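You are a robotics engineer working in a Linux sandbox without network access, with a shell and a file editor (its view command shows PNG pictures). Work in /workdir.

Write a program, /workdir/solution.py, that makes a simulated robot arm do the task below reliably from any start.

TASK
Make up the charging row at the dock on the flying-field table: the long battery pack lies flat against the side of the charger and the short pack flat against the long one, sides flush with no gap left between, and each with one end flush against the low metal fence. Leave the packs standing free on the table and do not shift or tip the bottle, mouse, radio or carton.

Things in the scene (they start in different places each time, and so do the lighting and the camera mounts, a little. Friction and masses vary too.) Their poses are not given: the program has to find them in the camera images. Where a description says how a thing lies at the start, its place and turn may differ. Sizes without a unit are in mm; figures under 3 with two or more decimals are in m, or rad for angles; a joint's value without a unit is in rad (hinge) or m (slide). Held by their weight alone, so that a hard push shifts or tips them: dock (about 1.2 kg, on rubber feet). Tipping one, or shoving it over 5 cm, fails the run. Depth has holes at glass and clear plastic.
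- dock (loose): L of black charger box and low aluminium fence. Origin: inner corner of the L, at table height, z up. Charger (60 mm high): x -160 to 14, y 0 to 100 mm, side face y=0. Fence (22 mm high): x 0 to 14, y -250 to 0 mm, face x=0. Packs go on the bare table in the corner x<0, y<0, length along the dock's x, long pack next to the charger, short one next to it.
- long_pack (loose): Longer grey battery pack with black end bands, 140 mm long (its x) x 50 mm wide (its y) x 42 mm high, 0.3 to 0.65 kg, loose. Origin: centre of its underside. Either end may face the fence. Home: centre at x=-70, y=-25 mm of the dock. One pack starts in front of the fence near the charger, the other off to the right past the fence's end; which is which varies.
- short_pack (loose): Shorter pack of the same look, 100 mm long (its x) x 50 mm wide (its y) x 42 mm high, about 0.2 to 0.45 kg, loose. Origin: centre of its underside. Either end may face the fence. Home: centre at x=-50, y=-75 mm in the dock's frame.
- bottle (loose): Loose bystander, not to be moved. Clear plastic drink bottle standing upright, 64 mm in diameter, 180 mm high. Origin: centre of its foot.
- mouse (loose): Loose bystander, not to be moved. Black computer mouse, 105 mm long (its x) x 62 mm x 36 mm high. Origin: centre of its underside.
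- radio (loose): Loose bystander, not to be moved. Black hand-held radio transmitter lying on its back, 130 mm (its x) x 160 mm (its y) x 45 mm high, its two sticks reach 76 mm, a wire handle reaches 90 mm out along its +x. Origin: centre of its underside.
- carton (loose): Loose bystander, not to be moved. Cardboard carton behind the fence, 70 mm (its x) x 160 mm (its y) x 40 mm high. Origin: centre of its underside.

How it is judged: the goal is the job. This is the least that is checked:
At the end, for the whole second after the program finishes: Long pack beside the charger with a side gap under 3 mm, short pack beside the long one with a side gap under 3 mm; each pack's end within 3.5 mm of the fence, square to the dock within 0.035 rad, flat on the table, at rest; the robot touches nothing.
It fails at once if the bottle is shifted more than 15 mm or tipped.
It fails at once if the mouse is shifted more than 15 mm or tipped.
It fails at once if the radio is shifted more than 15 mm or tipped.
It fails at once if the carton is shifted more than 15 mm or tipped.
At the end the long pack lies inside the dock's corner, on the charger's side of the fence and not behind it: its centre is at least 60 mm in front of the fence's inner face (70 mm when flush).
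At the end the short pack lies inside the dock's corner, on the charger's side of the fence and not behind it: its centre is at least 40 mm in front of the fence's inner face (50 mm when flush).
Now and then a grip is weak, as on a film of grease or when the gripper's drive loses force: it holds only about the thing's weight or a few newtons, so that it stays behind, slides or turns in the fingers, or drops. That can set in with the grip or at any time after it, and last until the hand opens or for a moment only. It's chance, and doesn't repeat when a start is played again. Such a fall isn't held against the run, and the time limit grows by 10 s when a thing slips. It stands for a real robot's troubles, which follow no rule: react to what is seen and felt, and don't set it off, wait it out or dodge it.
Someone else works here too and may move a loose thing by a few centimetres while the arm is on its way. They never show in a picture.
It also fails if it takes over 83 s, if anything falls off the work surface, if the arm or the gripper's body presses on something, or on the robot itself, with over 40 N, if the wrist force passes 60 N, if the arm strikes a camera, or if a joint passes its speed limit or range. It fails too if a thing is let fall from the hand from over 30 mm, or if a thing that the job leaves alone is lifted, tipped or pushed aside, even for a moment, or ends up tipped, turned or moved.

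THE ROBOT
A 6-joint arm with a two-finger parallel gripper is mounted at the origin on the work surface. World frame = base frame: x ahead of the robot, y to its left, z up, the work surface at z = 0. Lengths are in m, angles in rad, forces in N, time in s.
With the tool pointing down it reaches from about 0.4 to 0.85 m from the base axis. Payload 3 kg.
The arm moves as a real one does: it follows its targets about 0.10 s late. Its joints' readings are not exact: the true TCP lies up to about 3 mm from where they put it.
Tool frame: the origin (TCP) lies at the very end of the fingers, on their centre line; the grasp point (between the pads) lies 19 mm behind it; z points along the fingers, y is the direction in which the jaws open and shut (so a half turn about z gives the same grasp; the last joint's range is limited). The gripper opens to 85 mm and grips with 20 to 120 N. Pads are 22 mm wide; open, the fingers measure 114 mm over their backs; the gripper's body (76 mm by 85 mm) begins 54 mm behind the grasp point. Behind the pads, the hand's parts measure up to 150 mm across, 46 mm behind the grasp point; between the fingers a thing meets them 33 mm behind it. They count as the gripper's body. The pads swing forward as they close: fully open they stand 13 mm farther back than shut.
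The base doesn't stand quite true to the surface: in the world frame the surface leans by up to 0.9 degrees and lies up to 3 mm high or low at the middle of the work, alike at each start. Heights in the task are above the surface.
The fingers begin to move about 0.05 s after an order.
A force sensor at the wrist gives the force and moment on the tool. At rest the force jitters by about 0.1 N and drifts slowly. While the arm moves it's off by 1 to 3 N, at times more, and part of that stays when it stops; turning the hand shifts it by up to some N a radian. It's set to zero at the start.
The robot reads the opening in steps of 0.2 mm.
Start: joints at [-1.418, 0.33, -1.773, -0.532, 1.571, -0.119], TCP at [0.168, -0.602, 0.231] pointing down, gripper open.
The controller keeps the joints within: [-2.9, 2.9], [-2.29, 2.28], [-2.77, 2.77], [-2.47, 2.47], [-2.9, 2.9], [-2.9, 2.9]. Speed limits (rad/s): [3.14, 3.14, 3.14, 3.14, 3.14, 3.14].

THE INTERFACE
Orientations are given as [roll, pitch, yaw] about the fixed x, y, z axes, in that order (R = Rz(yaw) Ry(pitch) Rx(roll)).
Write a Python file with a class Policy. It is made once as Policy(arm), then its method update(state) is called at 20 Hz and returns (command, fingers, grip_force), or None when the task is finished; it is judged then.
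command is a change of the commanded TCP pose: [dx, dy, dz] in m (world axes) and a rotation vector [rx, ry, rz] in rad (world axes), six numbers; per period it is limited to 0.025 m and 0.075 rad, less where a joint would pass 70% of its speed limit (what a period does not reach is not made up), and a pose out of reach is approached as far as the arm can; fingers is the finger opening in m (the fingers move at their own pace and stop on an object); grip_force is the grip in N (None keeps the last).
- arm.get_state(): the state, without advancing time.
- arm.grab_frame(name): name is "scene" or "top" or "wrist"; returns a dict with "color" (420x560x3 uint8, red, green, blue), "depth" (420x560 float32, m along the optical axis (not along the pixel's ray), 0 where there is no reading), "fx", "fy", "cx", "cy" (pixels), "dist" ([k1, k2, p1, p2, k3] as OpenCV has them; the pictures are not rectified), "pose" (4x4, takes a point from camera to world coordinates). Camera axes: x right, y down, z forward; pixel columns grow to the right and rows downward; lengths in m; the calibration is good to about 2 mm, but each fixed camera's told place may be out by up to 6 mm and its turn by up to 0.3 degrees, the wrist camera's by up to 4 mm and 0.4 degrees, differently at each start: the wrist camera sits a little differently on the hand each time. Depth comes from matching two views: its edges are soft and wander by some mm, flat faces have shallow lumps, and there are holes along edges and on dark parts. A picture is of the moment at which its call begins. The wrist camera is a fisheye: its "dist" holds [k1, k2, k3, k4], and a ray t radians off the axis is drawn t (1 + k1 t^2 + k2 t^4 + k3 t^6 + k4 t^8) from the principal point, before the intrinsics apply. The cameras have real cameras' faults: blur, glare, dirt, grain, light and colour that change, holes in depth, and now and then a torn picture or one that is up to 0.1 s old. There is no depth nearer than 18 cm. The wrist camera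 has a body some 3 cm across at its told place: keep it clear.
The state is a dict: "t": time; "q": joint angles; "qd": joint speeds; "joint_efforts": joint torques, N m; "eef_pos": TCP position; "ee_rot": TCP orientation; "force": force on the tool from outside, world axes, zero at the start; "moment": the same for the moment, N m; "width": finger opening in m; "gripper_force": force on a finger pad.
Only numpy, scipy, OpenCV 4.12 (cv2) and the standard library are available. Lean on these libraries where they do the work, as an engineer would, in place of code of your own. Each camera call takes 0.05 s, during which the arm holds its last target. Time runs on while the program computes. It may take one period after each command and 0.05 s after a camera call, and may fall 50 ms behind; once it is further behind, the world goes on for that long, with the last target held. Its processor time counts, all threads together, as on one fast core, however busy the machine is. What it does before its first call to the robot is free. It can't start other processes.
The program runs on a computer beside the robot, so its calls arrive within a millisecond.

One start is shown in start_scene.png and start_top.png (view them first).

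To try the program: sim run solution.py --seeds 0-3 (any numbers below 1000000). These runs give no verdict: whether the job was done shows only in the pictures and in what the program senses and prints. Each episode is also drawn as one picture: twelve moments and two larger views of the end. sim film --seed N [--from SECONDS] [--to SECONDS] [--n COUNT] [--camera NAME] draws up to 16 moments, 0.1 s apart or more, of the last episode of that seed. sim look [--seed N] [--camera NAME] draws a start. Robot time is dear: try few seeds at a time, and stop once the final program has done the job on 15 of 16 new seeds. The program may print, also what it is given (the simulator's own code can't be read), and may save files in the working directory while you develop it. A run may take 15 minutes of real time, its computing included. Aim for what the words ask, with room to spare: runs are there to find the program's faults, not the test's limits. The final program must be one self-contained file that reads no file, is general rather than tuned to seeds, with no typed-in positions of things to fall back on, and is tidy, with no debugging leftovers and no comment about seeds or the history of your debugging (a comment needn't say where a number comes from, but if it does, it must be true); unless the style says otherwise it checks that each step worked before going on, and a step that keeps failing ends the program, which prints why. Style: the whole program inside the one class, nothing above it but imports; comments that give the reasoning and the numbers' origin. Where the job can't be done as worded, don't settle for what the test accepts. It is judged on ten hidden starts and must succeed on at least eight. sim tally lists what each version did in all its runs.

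View /workdir/start_scene.png

View /workdir/start_top.png

```bash
cd /workdir; ls -la; sim --help; sim run --help; sim look --help; sim film --help; nproc; python3 -c "import matplotlib; print(1)"
```

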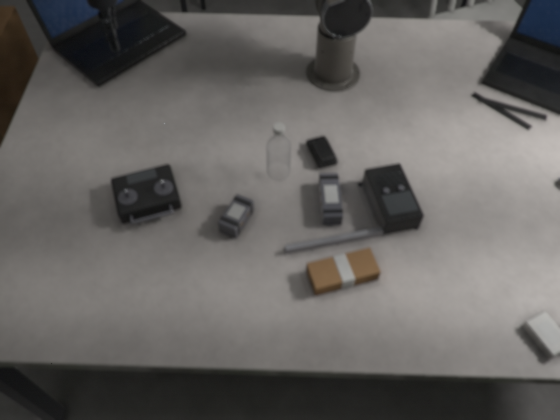

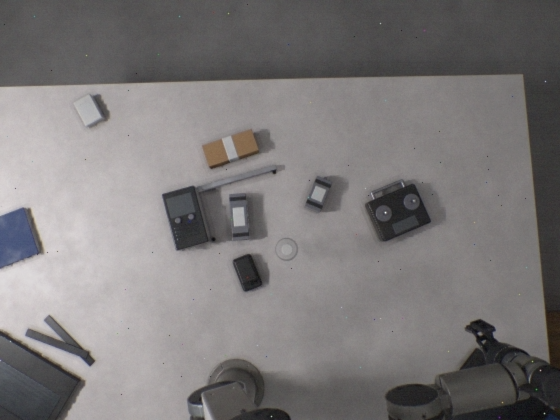

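```text
total 476
drwxr-xr-x  3 agent agent   4096 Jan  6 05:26 .
drwxr-xr-x 23 root  root    4096 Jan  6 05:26 ..
drwxr-xr-x  2 agent agent   4096 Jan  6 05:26 pics
-rw-r--r--  1 agent agent 188142 Jan  1  1970 start_scene.png
-rw-r--r--  1 agent agent 285292 Jan  1  1970 start_top.png
usage: sim [-h] {run,look,film,tally} ...

positional arguments:
  {run,look,film,tally}

options:
  -h, --help            show this help message and exit
usage: sim run [-h] [--seeds SEEDS] [--film] program

positional arguments:
  program

options:
  -h, --help     show this help message and exit
  --seeds SEEDS
  --film
usage: sim look [-h] [--seed SEED] [--camera CAMERA]

options:
  -h, --help       show this help message and exit
  --seed SEED
  --camera CAMERA
usage: sim film [-h] [--seed SEED] [--from START] [--to STOP] [--n N]
                [--camera CAMERA]

options:
  -h, --help       show this help message and exit
  --seed SEED
  --from START
  --to STOP
  --n N
  --camera CAMERA
4
Traceback (most recent call last):
  File "<string>", line 1, in <module>
    import matplotlib; print(1)
    ^^^^^^^^^^^^^^^^^
ModuleNotFoundError: No module named 'matplotlib'
```

```bash
cd /workdir; mkdir -p data; cat > probe.py <<'E'
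import numpy as np, pickle, time, os
class Policy:
    def __init__(s, arm):
        s.arm=arm
    def update(s, st):
        d={'st':st}
        for n in ('top','scene','wrist'):
            d[n]=[s.arm.grab_frame(n) for _ in range(3)]
        k=len(os.listdir('data'))
        pickle.dump(d,open('data/p%03d.pkl'%k,'wb'))
        print(k,st)
        for n in ('top','scene','wrist'):
            print(n,{a:b for a,b in d[n][0].items() if a not in('color','depth')})
        return None
E
sim run probe.py --seeds 0-0; ls data pics; python3 -c "import cv2,scipy,sys;print(cv2.__version__,scipy.__version__,sys.version)"
```

```text
seed 0: ran (1.75 s)
  peaks (forces smoothed over 0.04 s; joint_speed as a share of its limit): {'wrist_N': 0.02, 'joint_speed': 0.0}
  printed:
    0 {'t': 0.0, 'q': array([-1.41819734,  0.33037417, -1.7732422 , -0.53166464,  1.57079975,
           -0.11905178]), 'qd': array([ 0.00094368, -0.00064269, -0.00191536, -0.00029701, -0.00172586,
           -0.00034088]), 'joint_efforts': array([ 3.54878659e-01, -4.95377882e+01,  2.29508172e+01, -5.63360144e+00,
           -5.38189797e-04,  2.32035312e-03]), 'eef_pos': array([ 0.16762693, -0.60186675,  0.23075336]), 'ee_rot': array([-3.14145203e+00,  1.14682750e-03, -1.29914548e+00]), 'force': array([0., 0., 0.]), 'moment': array([-5.91533104e-05, -8.32305976e-04,  5.03470541e-04]), 'gripper_force': 0.0, 'width': 0.085456}
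    top {'fx': 379.715, 'fy': 379.2775, 'cx': 279.8675, 'cy': 208.49375, 'dist': array([-0.05389,  0.05909, -0.00084,  0.00067, -0.01916]), 'pose': array([[-0.00729472, -0.99308315,  0.11718639,  0.41611493],
           [-0.99993125,  0.00616825, -0.00997246, -0.13902401],
           [ 0.00918064, -0.11725108, -0.99305987,  1.17133789],
           [ 0.        ,  0.        ,  0.        ,  1.        ]])}
    scene {'fx': 530.4833333333333, 'fy': 530.0283333333334, 'cx': 279.55833333333334, 'cy': 204.99666666666664, 'dist': array([0., 0., 0., 0., 0.]), 'pose': array([[-0.01861119,  0.82733704, -0.56139741,  1.29488132],
           [ 0.99982584,  0.01462381, -0.01159452, -0.11757961],
           [-0.00138281, -0.56151542, -0.82746512,  1.1533729 ],
           [ 0.        ,  0.        ,  0.        ,  1.        ]])}
    wrist {'fx': 216.56599999999997, 'fy': 216.65349999999998, 'cx': 279.0905, 'cy': 212.50300000000001, 'dist': array([-0.02034, -0.0004 , -0.00025, -0.00034]), 'pose': array([[-9.62623748e-01, -2.56642077e-01, -8.65468948e-02,
             1.98615504e-01],
           [-2.70840456e-01,  9.10986920e-01,  3.11043854e-01,
            -6.78507992e-01],
           [-9.83851597e-04,  3.22858601e-01, -9.46446700e-01,
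             3.73800915e-01],
           [ 0.00000000e+00,  0.00000000e+00,  0.00000000e+00,
             1.00000000e+00]])}
1 run
data:
p000.pkl

pics:
4.12.0 1.16.1 3.13.15 (main, Aug  5 2026, 12:25:43) [GCC 15.3.0]
```

```bash
cd /workdir; sim run probe.py --seeds 1-7 | grep -E "^seed"; ls data pics; cat > v.py <<'E'
import pickle,numpy as np,cv2,glob
ims=[];sc=[]
for f in sorted(glob.glob('data/p*.pkl')):
    d=pickle.load(open(f,'rb'))
    ims.append(d['top'][0]['color'][40:340,80:520,::-1]); sc.append(d['scene'][0]['color'][60:360,60:500,::-1])
cv2.imwrite('pics/a.png',np.vstack([np.hstack(ims[:4]),np.hstack(ims[4:8]),np.hstack(sc[:4]),np.hstack(sc[4:8])]))
E
python3 v.py
```

View /workdir/pics/a.png

```text
seed 1: ran (1.75 s)
seed 2: ran (1.75 s)
seed 3: ran (1.75 s)
seed 4: ran (1.75 s)
seed 5: ran (1.75 s)
seed 6: ran (1.75 s)
seed 7: ran (1.75 s)
data:
p000.pkl
p001.pkl
p002.pkl
p003.pkl
p004.pkl
p005.pkl
p006.pkl
p007.pkl

pics:
```

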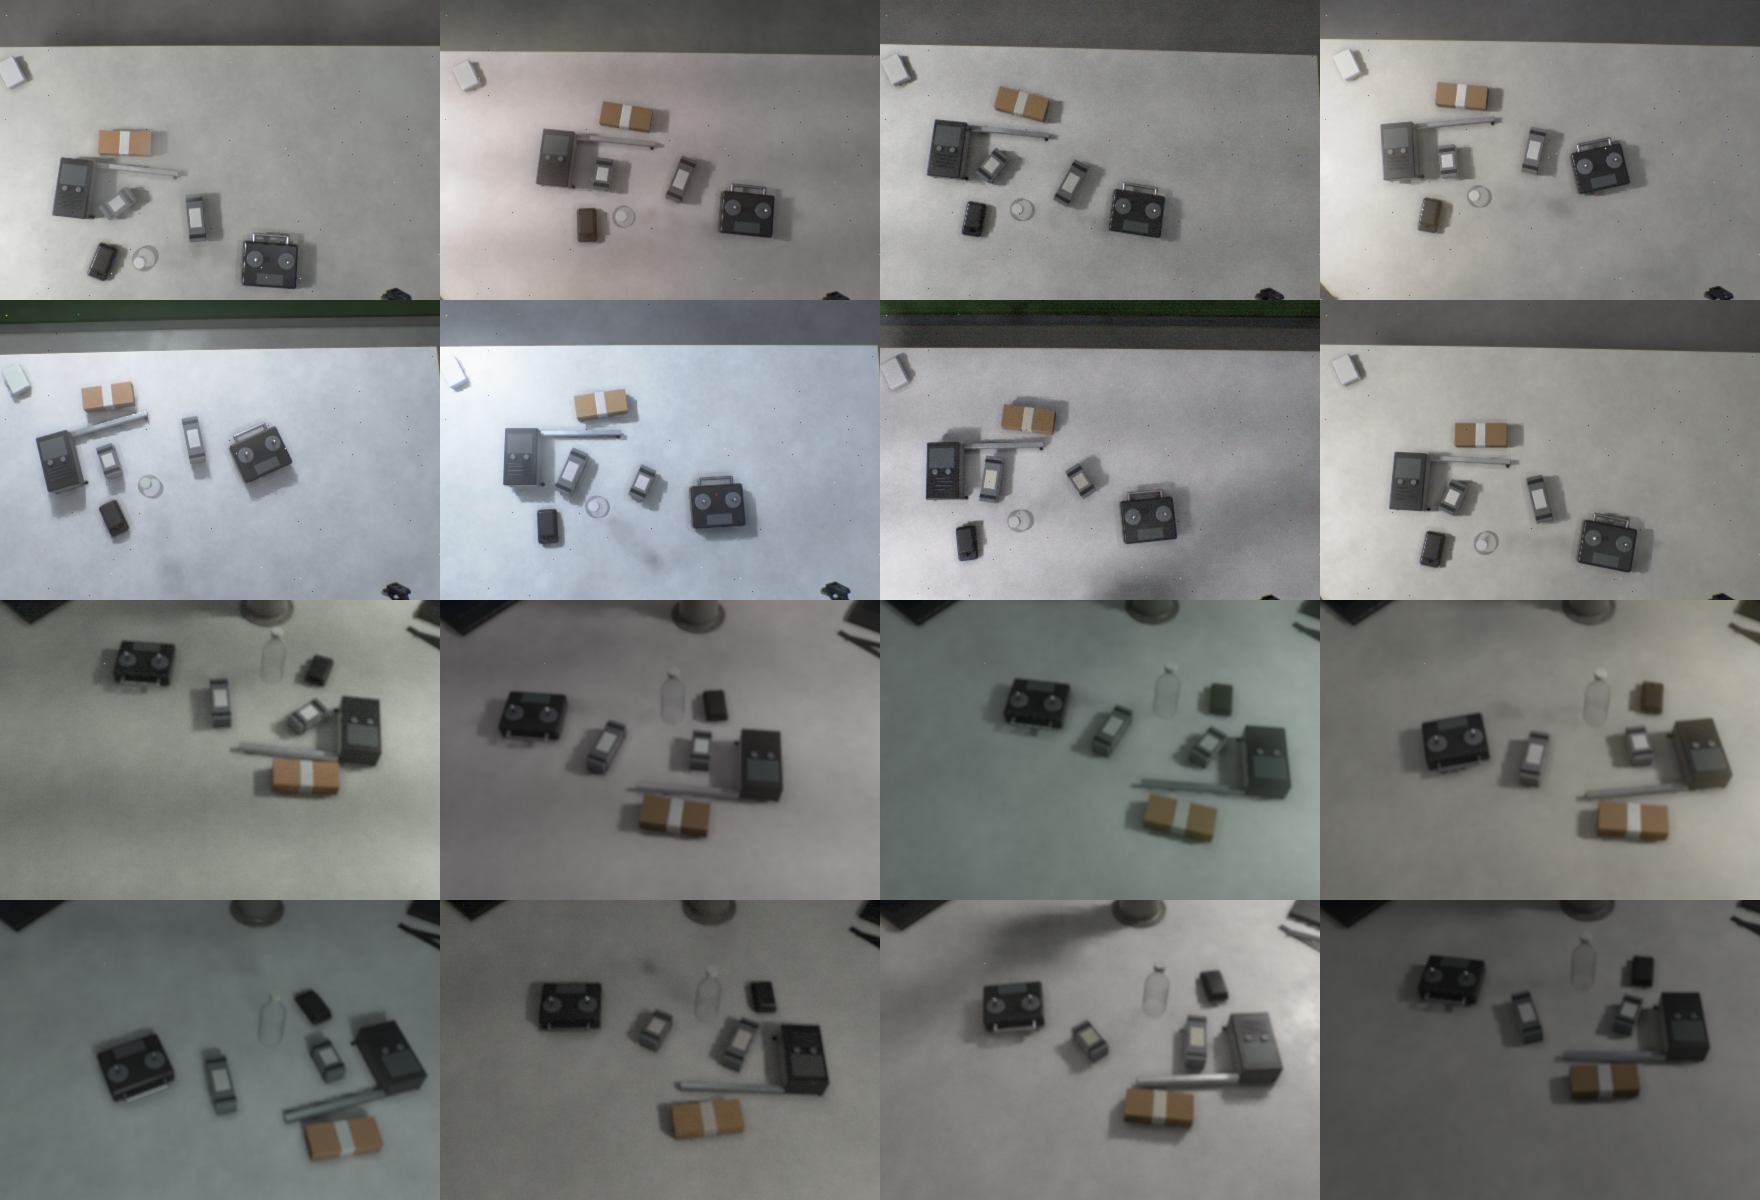

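```bash
cd /workdir; cat > lib.py <<'E'
import pickle,numpy as np,cv2,glob
def rays(f,fish):
    u,v=np.meshgrid(np.arange(560.),np.arange(420.))
    K=np.array([[f['fx'],0,f['cx']],[0,f['fy'],f['cy']],[0,0,1]])
    p=np.stack([u,v],-1).reshape(-1,1,2)
    n=cv2.fisheye.undistortPoints(p,K,np.array(f['dist'])) if fish else cv2.undistortPoints(p,K,np.array(f['dist']))
    return np.concatenate([n.reshape(420,560,2),np.ones((420,560,1))],-1)
def cloud(f,fish=False):
    P=rays(f,fish)*f['depth'][...,None]
    return P@f['pose'][:3,:3].T+f['pose'][:3,3]
def plane(P,ok):
    m=ok&(abs(P[...,2])<.03)&(P[...,0]>.25)&(P[...,0]<.85)&(abs(P[...,1]+.1)<.5)
    Q=P[m];A=np.c_[Q[:,:2],np.ones(len(Q))];w=np.ones(len(Q),bool)
    for t in(.012,.008,.005,.004):
        c=np.linalg.lstsq(A[w],Q[w,2],rcond=None)[0];w=abs(A@c-Q[:,2])<t
    return c,(A@c-Q[:,2])[w].std()
def hm(f,fish=False):
    P=cloud(f,fish);ok=f['depth']>0
    c,s=plane(P,ok)
    H=P[...,2]-P[...,0]*c[0]-P[...,1]*c[1]-c[2]
    im=cv2.applyColorMap(np.clip((H+.01)/.09*255,0,255).astype(np.uint8),cv2.COLORMAP_TURBO);im[~ok]=0
    return im,c,s
E
cat > v.py <<'E'
from lib import *
ims=[]
for i,f in enumerate(sorted(glob.glob('data/p*.pkl'))):
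    d=pickle.load(open(f,'rb'))
    a,c,s=hm(d['top'][0]);b,c2,s2=hm(d['scene'][0]);print(c,s,c2,s2)
    if i in(0,5,6):ims.append(cv2.resize(np.hstack([d['top'][0]['color'][110:340,110:410,::-1],a[110:340,110:410],b[70:300,150:450]]),None,fx=2,fy=2,interpolation=cv2.INTER_NEAREST))
cv2.imwrite('pics/a.png',np.vstack(ims))
w=d['wrist'][0]
cv2.imwrite('pics/b.png',np.hstack([w['color'][...,::-1],cv2.applyColorMap((w['depth']*400).clip(0,255).astype(np.uint8),cv2.COLORMAP_TURBO)]))
E
python3 v.py
```

View /workdir/pics/a.png

View /workdir/pics/b.png

```text
[-0.00708507 -0.00597194  0.0071332 ] 0.002044786406504835 [-0.01205076 -0.00330383  0.02047564] 0.0021307114251584228
[-0.00909984 -0.00822757  0.00833149] 0.0020577548810373604 [-0.01202525 -0.00562925  0.0110831 ] 0.002128368665318696
[-0.00310043 -0.00664219  0.00251422] 0.0020669474219762963 [-0.00815848 -0.00107388  0.0036119 ] 0.002124301569090065
[-0.00679925 -0.01045379  0.01328667] 0.002045380722223538 [-0.00598913 -0.0088629   0.00391315] 0.00212063346995143
[-0.00808125 -0.00110399  0.00870448] 0.0020615879171314933 [-0.00593166 -0.00344309 -0.00222531] 0.0021227404062698616
[-0.00700962 -0.00650354  0.0048293 ] 0.0020519001761084826 [-0.01169805 -0.0083625   0.009304  ] 0.002136365524673266
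[-0.00637131 -0.01147583  0.00271345] 0.0020531571014360105 [-0.00511241 -0.0069805   0.00178169] 0.0021190476413452757
[-0.004043   -0.0079414  -0.00195053] 0.002049240428442829 [-0.01161324 -0.00532578  0.0096435 ] 0.0021144047977078506
```

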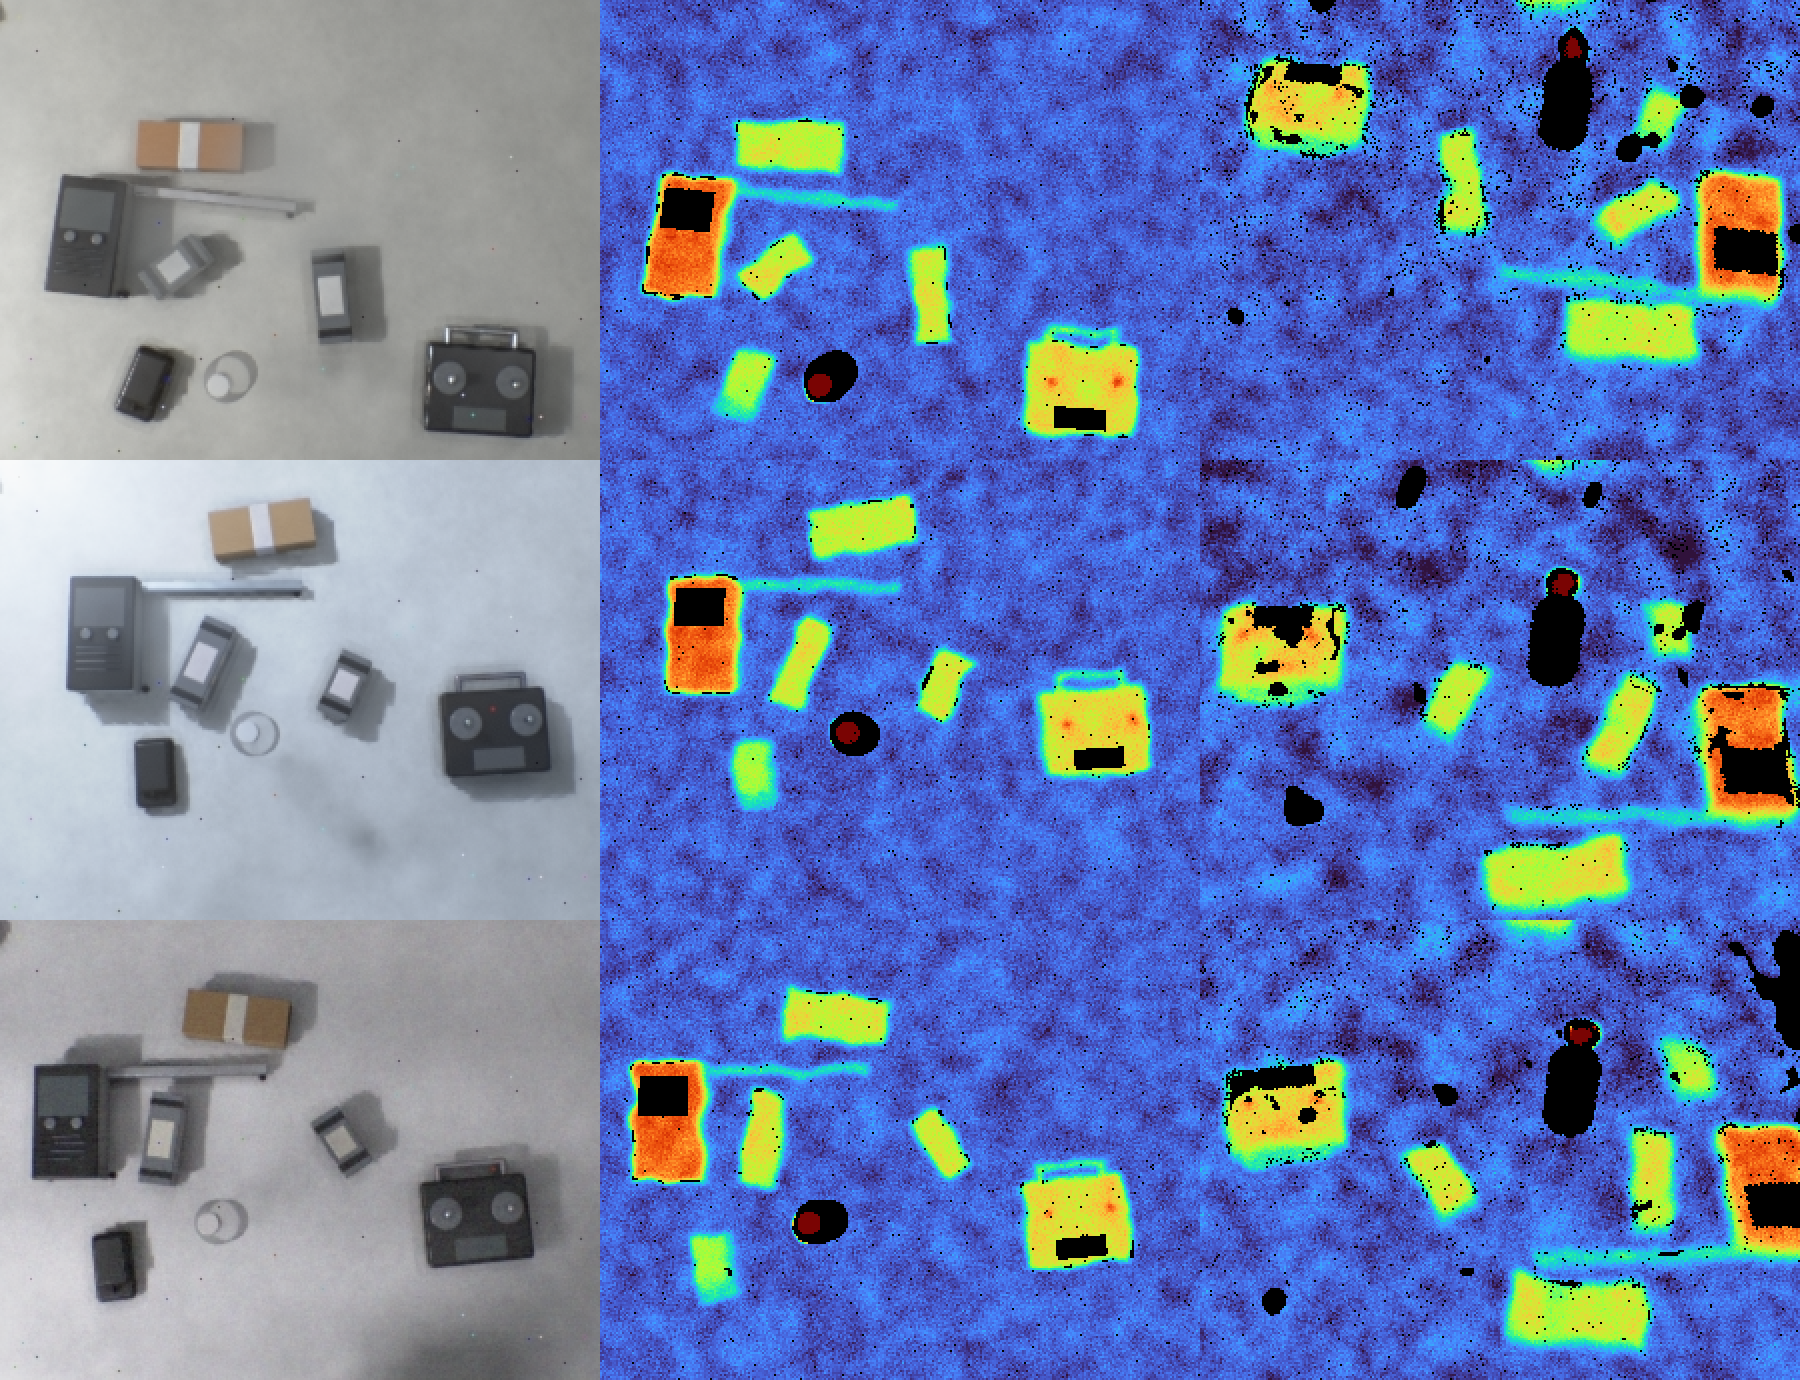

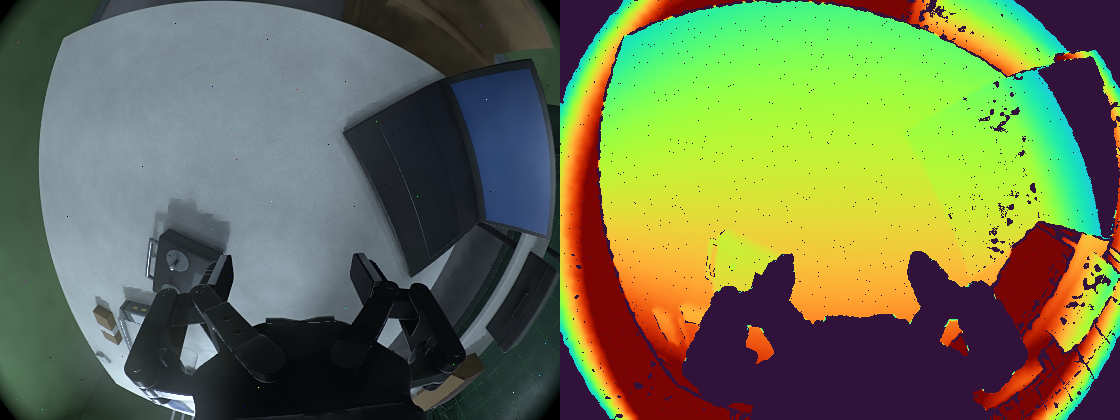

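```bash
cd /workdir; cat > v.py <<'E'
from lib import *
from scipy import ndimage as ni
for i,f in enumerate(sorted(glob.glob('data/p*.pkl'))):
    d=pickle.load(open(f,'rb'));f=d['top'][0]
    P=cloud(f);ok=f['depth']>0;c,s=plane(P,ok)
    H=P[...,2]-P[...,0]*c[0]-P[...,1]*c[1]-c[2]
    m=ok&(H>.028)&(P[...,0]>.25)&(P[...,0]<.95)&(abs(P[...,1]+.1)<.5)
    L,n=ni.label(m);print(i,'frame diff',np.std((f['depth']-d['top'][1]['depth'])[ok&(d['top'][1]['depth']>0)]))
    for k in range(1,n+1):
        q=L==k
        if q.sum()<30:continue
        r=cv2.minAreaRect((P[q][:,:2]*1000).astype(np.float32));print('  ',np.round(r[0]),np.round(r[1]),round(r[2]),round(np.median(H[q])*1000),q.sum())
E
python3 v.py
```

```text
0 frame diff 0.00609272
   [634.  80.] [160.  75.] 86 39 1127
   [494. 229.] [118. 192.] 81 59 1640
   [447.  97.] [ 55. 103.] 39 40 544
   [ 406. -136.] [137.  50.] 6 40 682
   [ 300. -357.] [163. 100.] 90 44 1523
   [286. 137.] [54. 77.] 70 36 415
   [292.  10.] [34. 30.] 82 178 112
1 frame diff 0.0062948214
   [717. -85.] [165.  77.] 82 38 1042
   [582. 129.] [114. 183.] 86 58 1466
   [ 520. -256.] [ 52. 141.] 72 40 625
   [535. -17.] [50. 94.] 77 40 441
   [ 417. -459.] [170. 138.] 85 44 1991
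   [384.  31.] [77. 52.] 9 33 319
   [404. -84.] [26. 27.] 1 178 97
2 frame diff 0.0060935123
   [759.  37.] [169.  74.] 75 40 1080
   [606. 262.] [117. 183.] 85 59 1487
   [560. 124.] [ 53. 101.] 54 41 491
   [ 509. -120.] [ 52. 143.] 63 41 719
   [ 423. -325.] [167. 138.] 82 44 1851
   [404. 175.] [51. 79.] 85 33 354
   [423.  22.] [28. 27.] 89 180 92
3 frame diff 0.0060347673
   [755.  63.] [162.  77.] 86 38 1073
   [578. 252.] [178. 117.] 7 58 1461
   [ 588. -164.] [ 51. 140.] 79 39 663
   [ 539. -368.] [139. 164.] 14 44 1910
   [546.  98.] [104.  58.] 9 39 558
   [442.  -6.] [28. 28.] 48 178 97
   [386. 148.] [52. 77.] 75 36 358
4 frame diff 0.0060368874
   [786. 154.] [ 77. 160.] 8 40 1029
   [ 641. -116.] [140.  50.] 12 40 615
   [ 598. -320.] [151. 165.] 22 45 1815
   [578. 303.] [193. 116.] 17 57 1536
   [578. 147.] [99. 53.] 12 40 480
   [490.  10.] [24. 28.] 51 178 74
   [404. 132.] [80. 42.] 29 34 319
5 frame diff 0.0063829315
   [747. -28.] [ 79. 163.] 8 39 1137
   [580. 217.] [180. 118.] 0 59 1589
   [534.  65.] [ 50. 135.] 68 40 652
   [ 498. -150.] [ 55. 100.] 65 40 500
   [ 425. -380.] [136. 162.] 5 44 1889
   [425. -19.] [29. 26.] 89 179 101
   [375. 139.] [78. 50.] 5 34 370
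6 frame diff 0.0060213986
   [708.  13.] [159.  77.] 85 40 1058
   [543. 267.] [190. 122.] 2 59 1636
   [519. 117.] [ 59. 143.] 81 41 748
   [ 515. -154.] [103.  47.] 34 40 471
   [ 402. -361.] [138. 158.] 6 44 1890
   [397.  21.] [26. 27.] 1 179 105
   [329. 190.] [77. 50.] 9 34 352
7 frame diff 0.006152202
   [649.  -1.] [ 74. 160.] 1 40 1107
   [499. 214.] [118. 185.] 89 59 1571
   [ 456. -186.] [146.  52.] 15 42 676
   [453.  74.] [ 55. 107.] 71 41 550
   [ 322. -392.] [166. 135.] 78 44 2065
   [302. 131.] [48. 93.] 88 35 400
   [324. -35.] [28. 29.] 28 179 107
```

```bash
cd /workdir; cat > probe2.py <<'E'
import numpy as np, pickle, os
from scipy.spatial.transform import Rotation as R
S=[((.447,.097),(.406,-.136)),((.534,.065),(.498,-.150)),((.519,.117),(.515,-.154))]
class Policy:
    def __init__(s, arm):
        s.arm=arm; s.g=s.run(); s.w=.085; s.log=[]
    def update(s, st):
        s.st=st; s.log.append(st)
        c=next(s.g,None)
        return None if c is None else (c,s.w,40)
    def move(s,p,yaw,T):
        p0,r0=s.p.copy(),s.r; dr=(R.from_euler('xyz',[np.pi,0,yaw])*r0.inv()).as_rotvec();dp=np.array(p)-p0
        n=int(T*20);u=np.linspace(0,1,n+1);u=(1-np.cos(np.pi*u))/2
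        for a in np.diff(u): yield np.r_[dp*a,dr*a]
        s.p=np.array(p);s.r=R.from_euler('xyz',[np.pi,0,yaw])
        for i in range(6): yield np.zeros(6)
        print(round(s.st['t'],2),np.round((s.st['eef_pos']-s.p)*1000,1),s.st['ee_rot'].round(4),s.st['force'].round(2),s.st['q'].round(2))
    def run(s):
        k=len([f for f in os.listdir('data') if f[0]=='w']);a,b=S[k]
        s.p=s.st['eef_pos'].copy();s.r=R.from_euler('xyz',s.st['ee_rot']);out=[]
        def snap(): out.append((s.st,s.arm.grab_frame('wrist'),s.arm.grab_frame('wrist')))
        yield from s.move([b[0],b[1],.22],0,2.2);snap()
        yield from s.move([a[0]+.01,a[1],.22],0,1);snap()
        yield from s.move([a[0]+.01,a[1]+.02,.12],0,.8);snap()
        yield from s.move([a[0]+.01,a[1]+.02,.095],0,.4);snap()
        s.w=0
        yield from s.move([a[0]+.03,a[1]+.02,.095],0,2);snap()
        s.w=.085
        yield from s.move([a[0]+.03,a[1]+.02,.22],0,.8)
        yield from s.move([a[0]+.03,a[1]+.02,.22],1.57,1.8);snap()
        pickle.dump((out,s.log),open('data/w%d.pkl'%k,'wb'))
E
sim run probe2.py --seeds 0; sim run probe2.py --seeds 5;  cat > v.py <<'E'
from lib import *
rows=[]
for k in(0,1):
  out,log=pickle.load(open('data/w%d.pkl'%k,'rb'))
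  for ids in([(1,2,4)]):
    rows.append(np.hstack([out[i][1]['color'][...,::-1] for i in ids]))
    r=[hm(out[i][1],True) for i in ids];print([x[1:] for x in r])
    rows.append(np.hstack([x[0] for x in r]))
cv2.imwrite('pics/a.png',np.vstack(rows))
E
python3 v.py; ls pics
```

View /workdir/pics/a.png

```text
seed 0: ran (13.0 s)
  peaks (forces smoothed over 0.04 s; joint_speed as a share of its limit): {'wrist_N': 1.29, 'joint_speed': 0.43}
  printed:
    2.5 [-0.5 -0.1  0.2] [ 3.1415e+00 -2.0000e-04 -4.0000e-04] [-1.74 -0.61 -0.26] [-0.5  -0.18 -2.38 -0.63  1.57 -0.5 ]
    3.9 [ 0.  -0.   0.6] [-3.1415e+00 -1.1000e-03  1.4000e-03] [-1.5  -0.8  -0.37] [ 0.05 -0.06 -2.28 -0.65  1.57  0.05]
    5.1 [ 1.4 -0.1  1.6] [-3.1413e+00 -3.8000e-03  1.0000e-04] [-1.71 -0.58 -0.32] [ 0.09  0.25 -2.41 -1.09  1.57  0.09]
    5.9 [ 0.2 -0.1  0.6] [-3.1415e+00 -1.3000e-03  2.0000e-04] [-1.38 -0.66 -0.02] [ 0.09  0.34 -2.43 -1.21  1.57  0.09]
    8.3 [ 0.1 -0.1  0.5] [-3.1415e+00 -1.1000e-03  2.0000e-04] [-1.09 -0.35 -0.22] [ 0.09  0.37 -2.37 -1.18  1.57  0.09]
    9.5 [-0.1 -0.2 -0.8] [3.1415e+00 1.7000e-03 1.0000e-04] [-1.5  -0.6  -0.25] [ 0.09  0.01 -2.21 -0.65  1.57  0.09]
    11.6 [ 0.3 -0.4  0.5] [ 3.1413 -0.      1.5704] [-1.2  -2.34 -0.27] [ 0.09  0.01 -2.21 -0.65  1.57 -1.48]
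seed 0 drawn, picture: /workdir/pics/film_9_0.png
1 run
seed 5: ran (13.0 s)
  peaks (forces smoothed over 0.04 s; joint_speed as a share of its limit): {'wrist_N': 1.41, 'joint_speed': 0.43}
  printed:
    2.5 [-0.3 -0.2  0.5] [ 3.1413e+00 -6.0000e-04 -2.0000e-04] [-0.18 -0.6   0.32] [-0.44  0.08 -2.13 -0.64  1.57 -0.44]
    3.9 [ 0.5 -0.   1. ] [ 3.1415e+00 -3.1000e-03  1.2000e-03] [-0.33 -0.86 -0.2 ] [-0.02  0.16 -2.05 -0.63  1.57 -0.02]
    5.1 [ 0.9 -0.2  1.1] [-3.1415e+00 -1.8000e-03  1.0000e-04] [-0.18 -0.15 -0.  ] [ 0.02  0.4  -2.16 -0.98  1.57  0.02]
    5.9 [ 0.1 -0.1  0.5] [-3.1416e+00 -1.1000e-03  2.0000e-04] [ 0.03 -0.98 -0.06] [ 0.02  0.47 -2.18 -1.07  1.57  0.02]
    8.3 [0.1 0.2 0.5] [-3.1416e+00 -1.1000e-03  2.0000e-04] [-0.39 -0.66 -0.07] [ 0.02  0.5  -2.11 -1.04  1.57  0.02]
    9.5 [-0.2  0.2 -0.9] [3.1416e+00 1.5000e-03 1.0000e-04] [-0.21 -0.97  0.04] [ 0.02  0.22 -1.97 -0.62  1.57  0.02]
    11.6 [0.2 0.2 0.6] [ 3.1412 -0.      1.5712] [ 0.3  -0.9  -0.15] [ 0.02  0.21 -1.97 -0.62  1.57 -1.55]
seed 5 drawn, picture: /workdir/pics/film_10_5.png
1 run
[(array([-0.00833001,  0.00659668,  0.00623422]), np.float64(0.0009736126215381057)), (array([-0.00871956,  0.00657736,  0.00602941]), np.float64(0.0008812579917353565)), (array([-0.00893225,  0.00670935,  0.00611808]), np.float64(0.0008290951800202082))]
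[(array([-0.00628787,  0.00019024,  0.00438137]), np.float64(0.0009467945028950071)), (array([-0.00664401,  0.00018917,  0.0039217 ]), np.float64(0.0008812091060346669)), (array([-0.00675021,  0.00013125,  0.00379941]), np.float64(0.0008346532454330066))]
a.png
b.png
film_10_5.png
film_9_0.png
```

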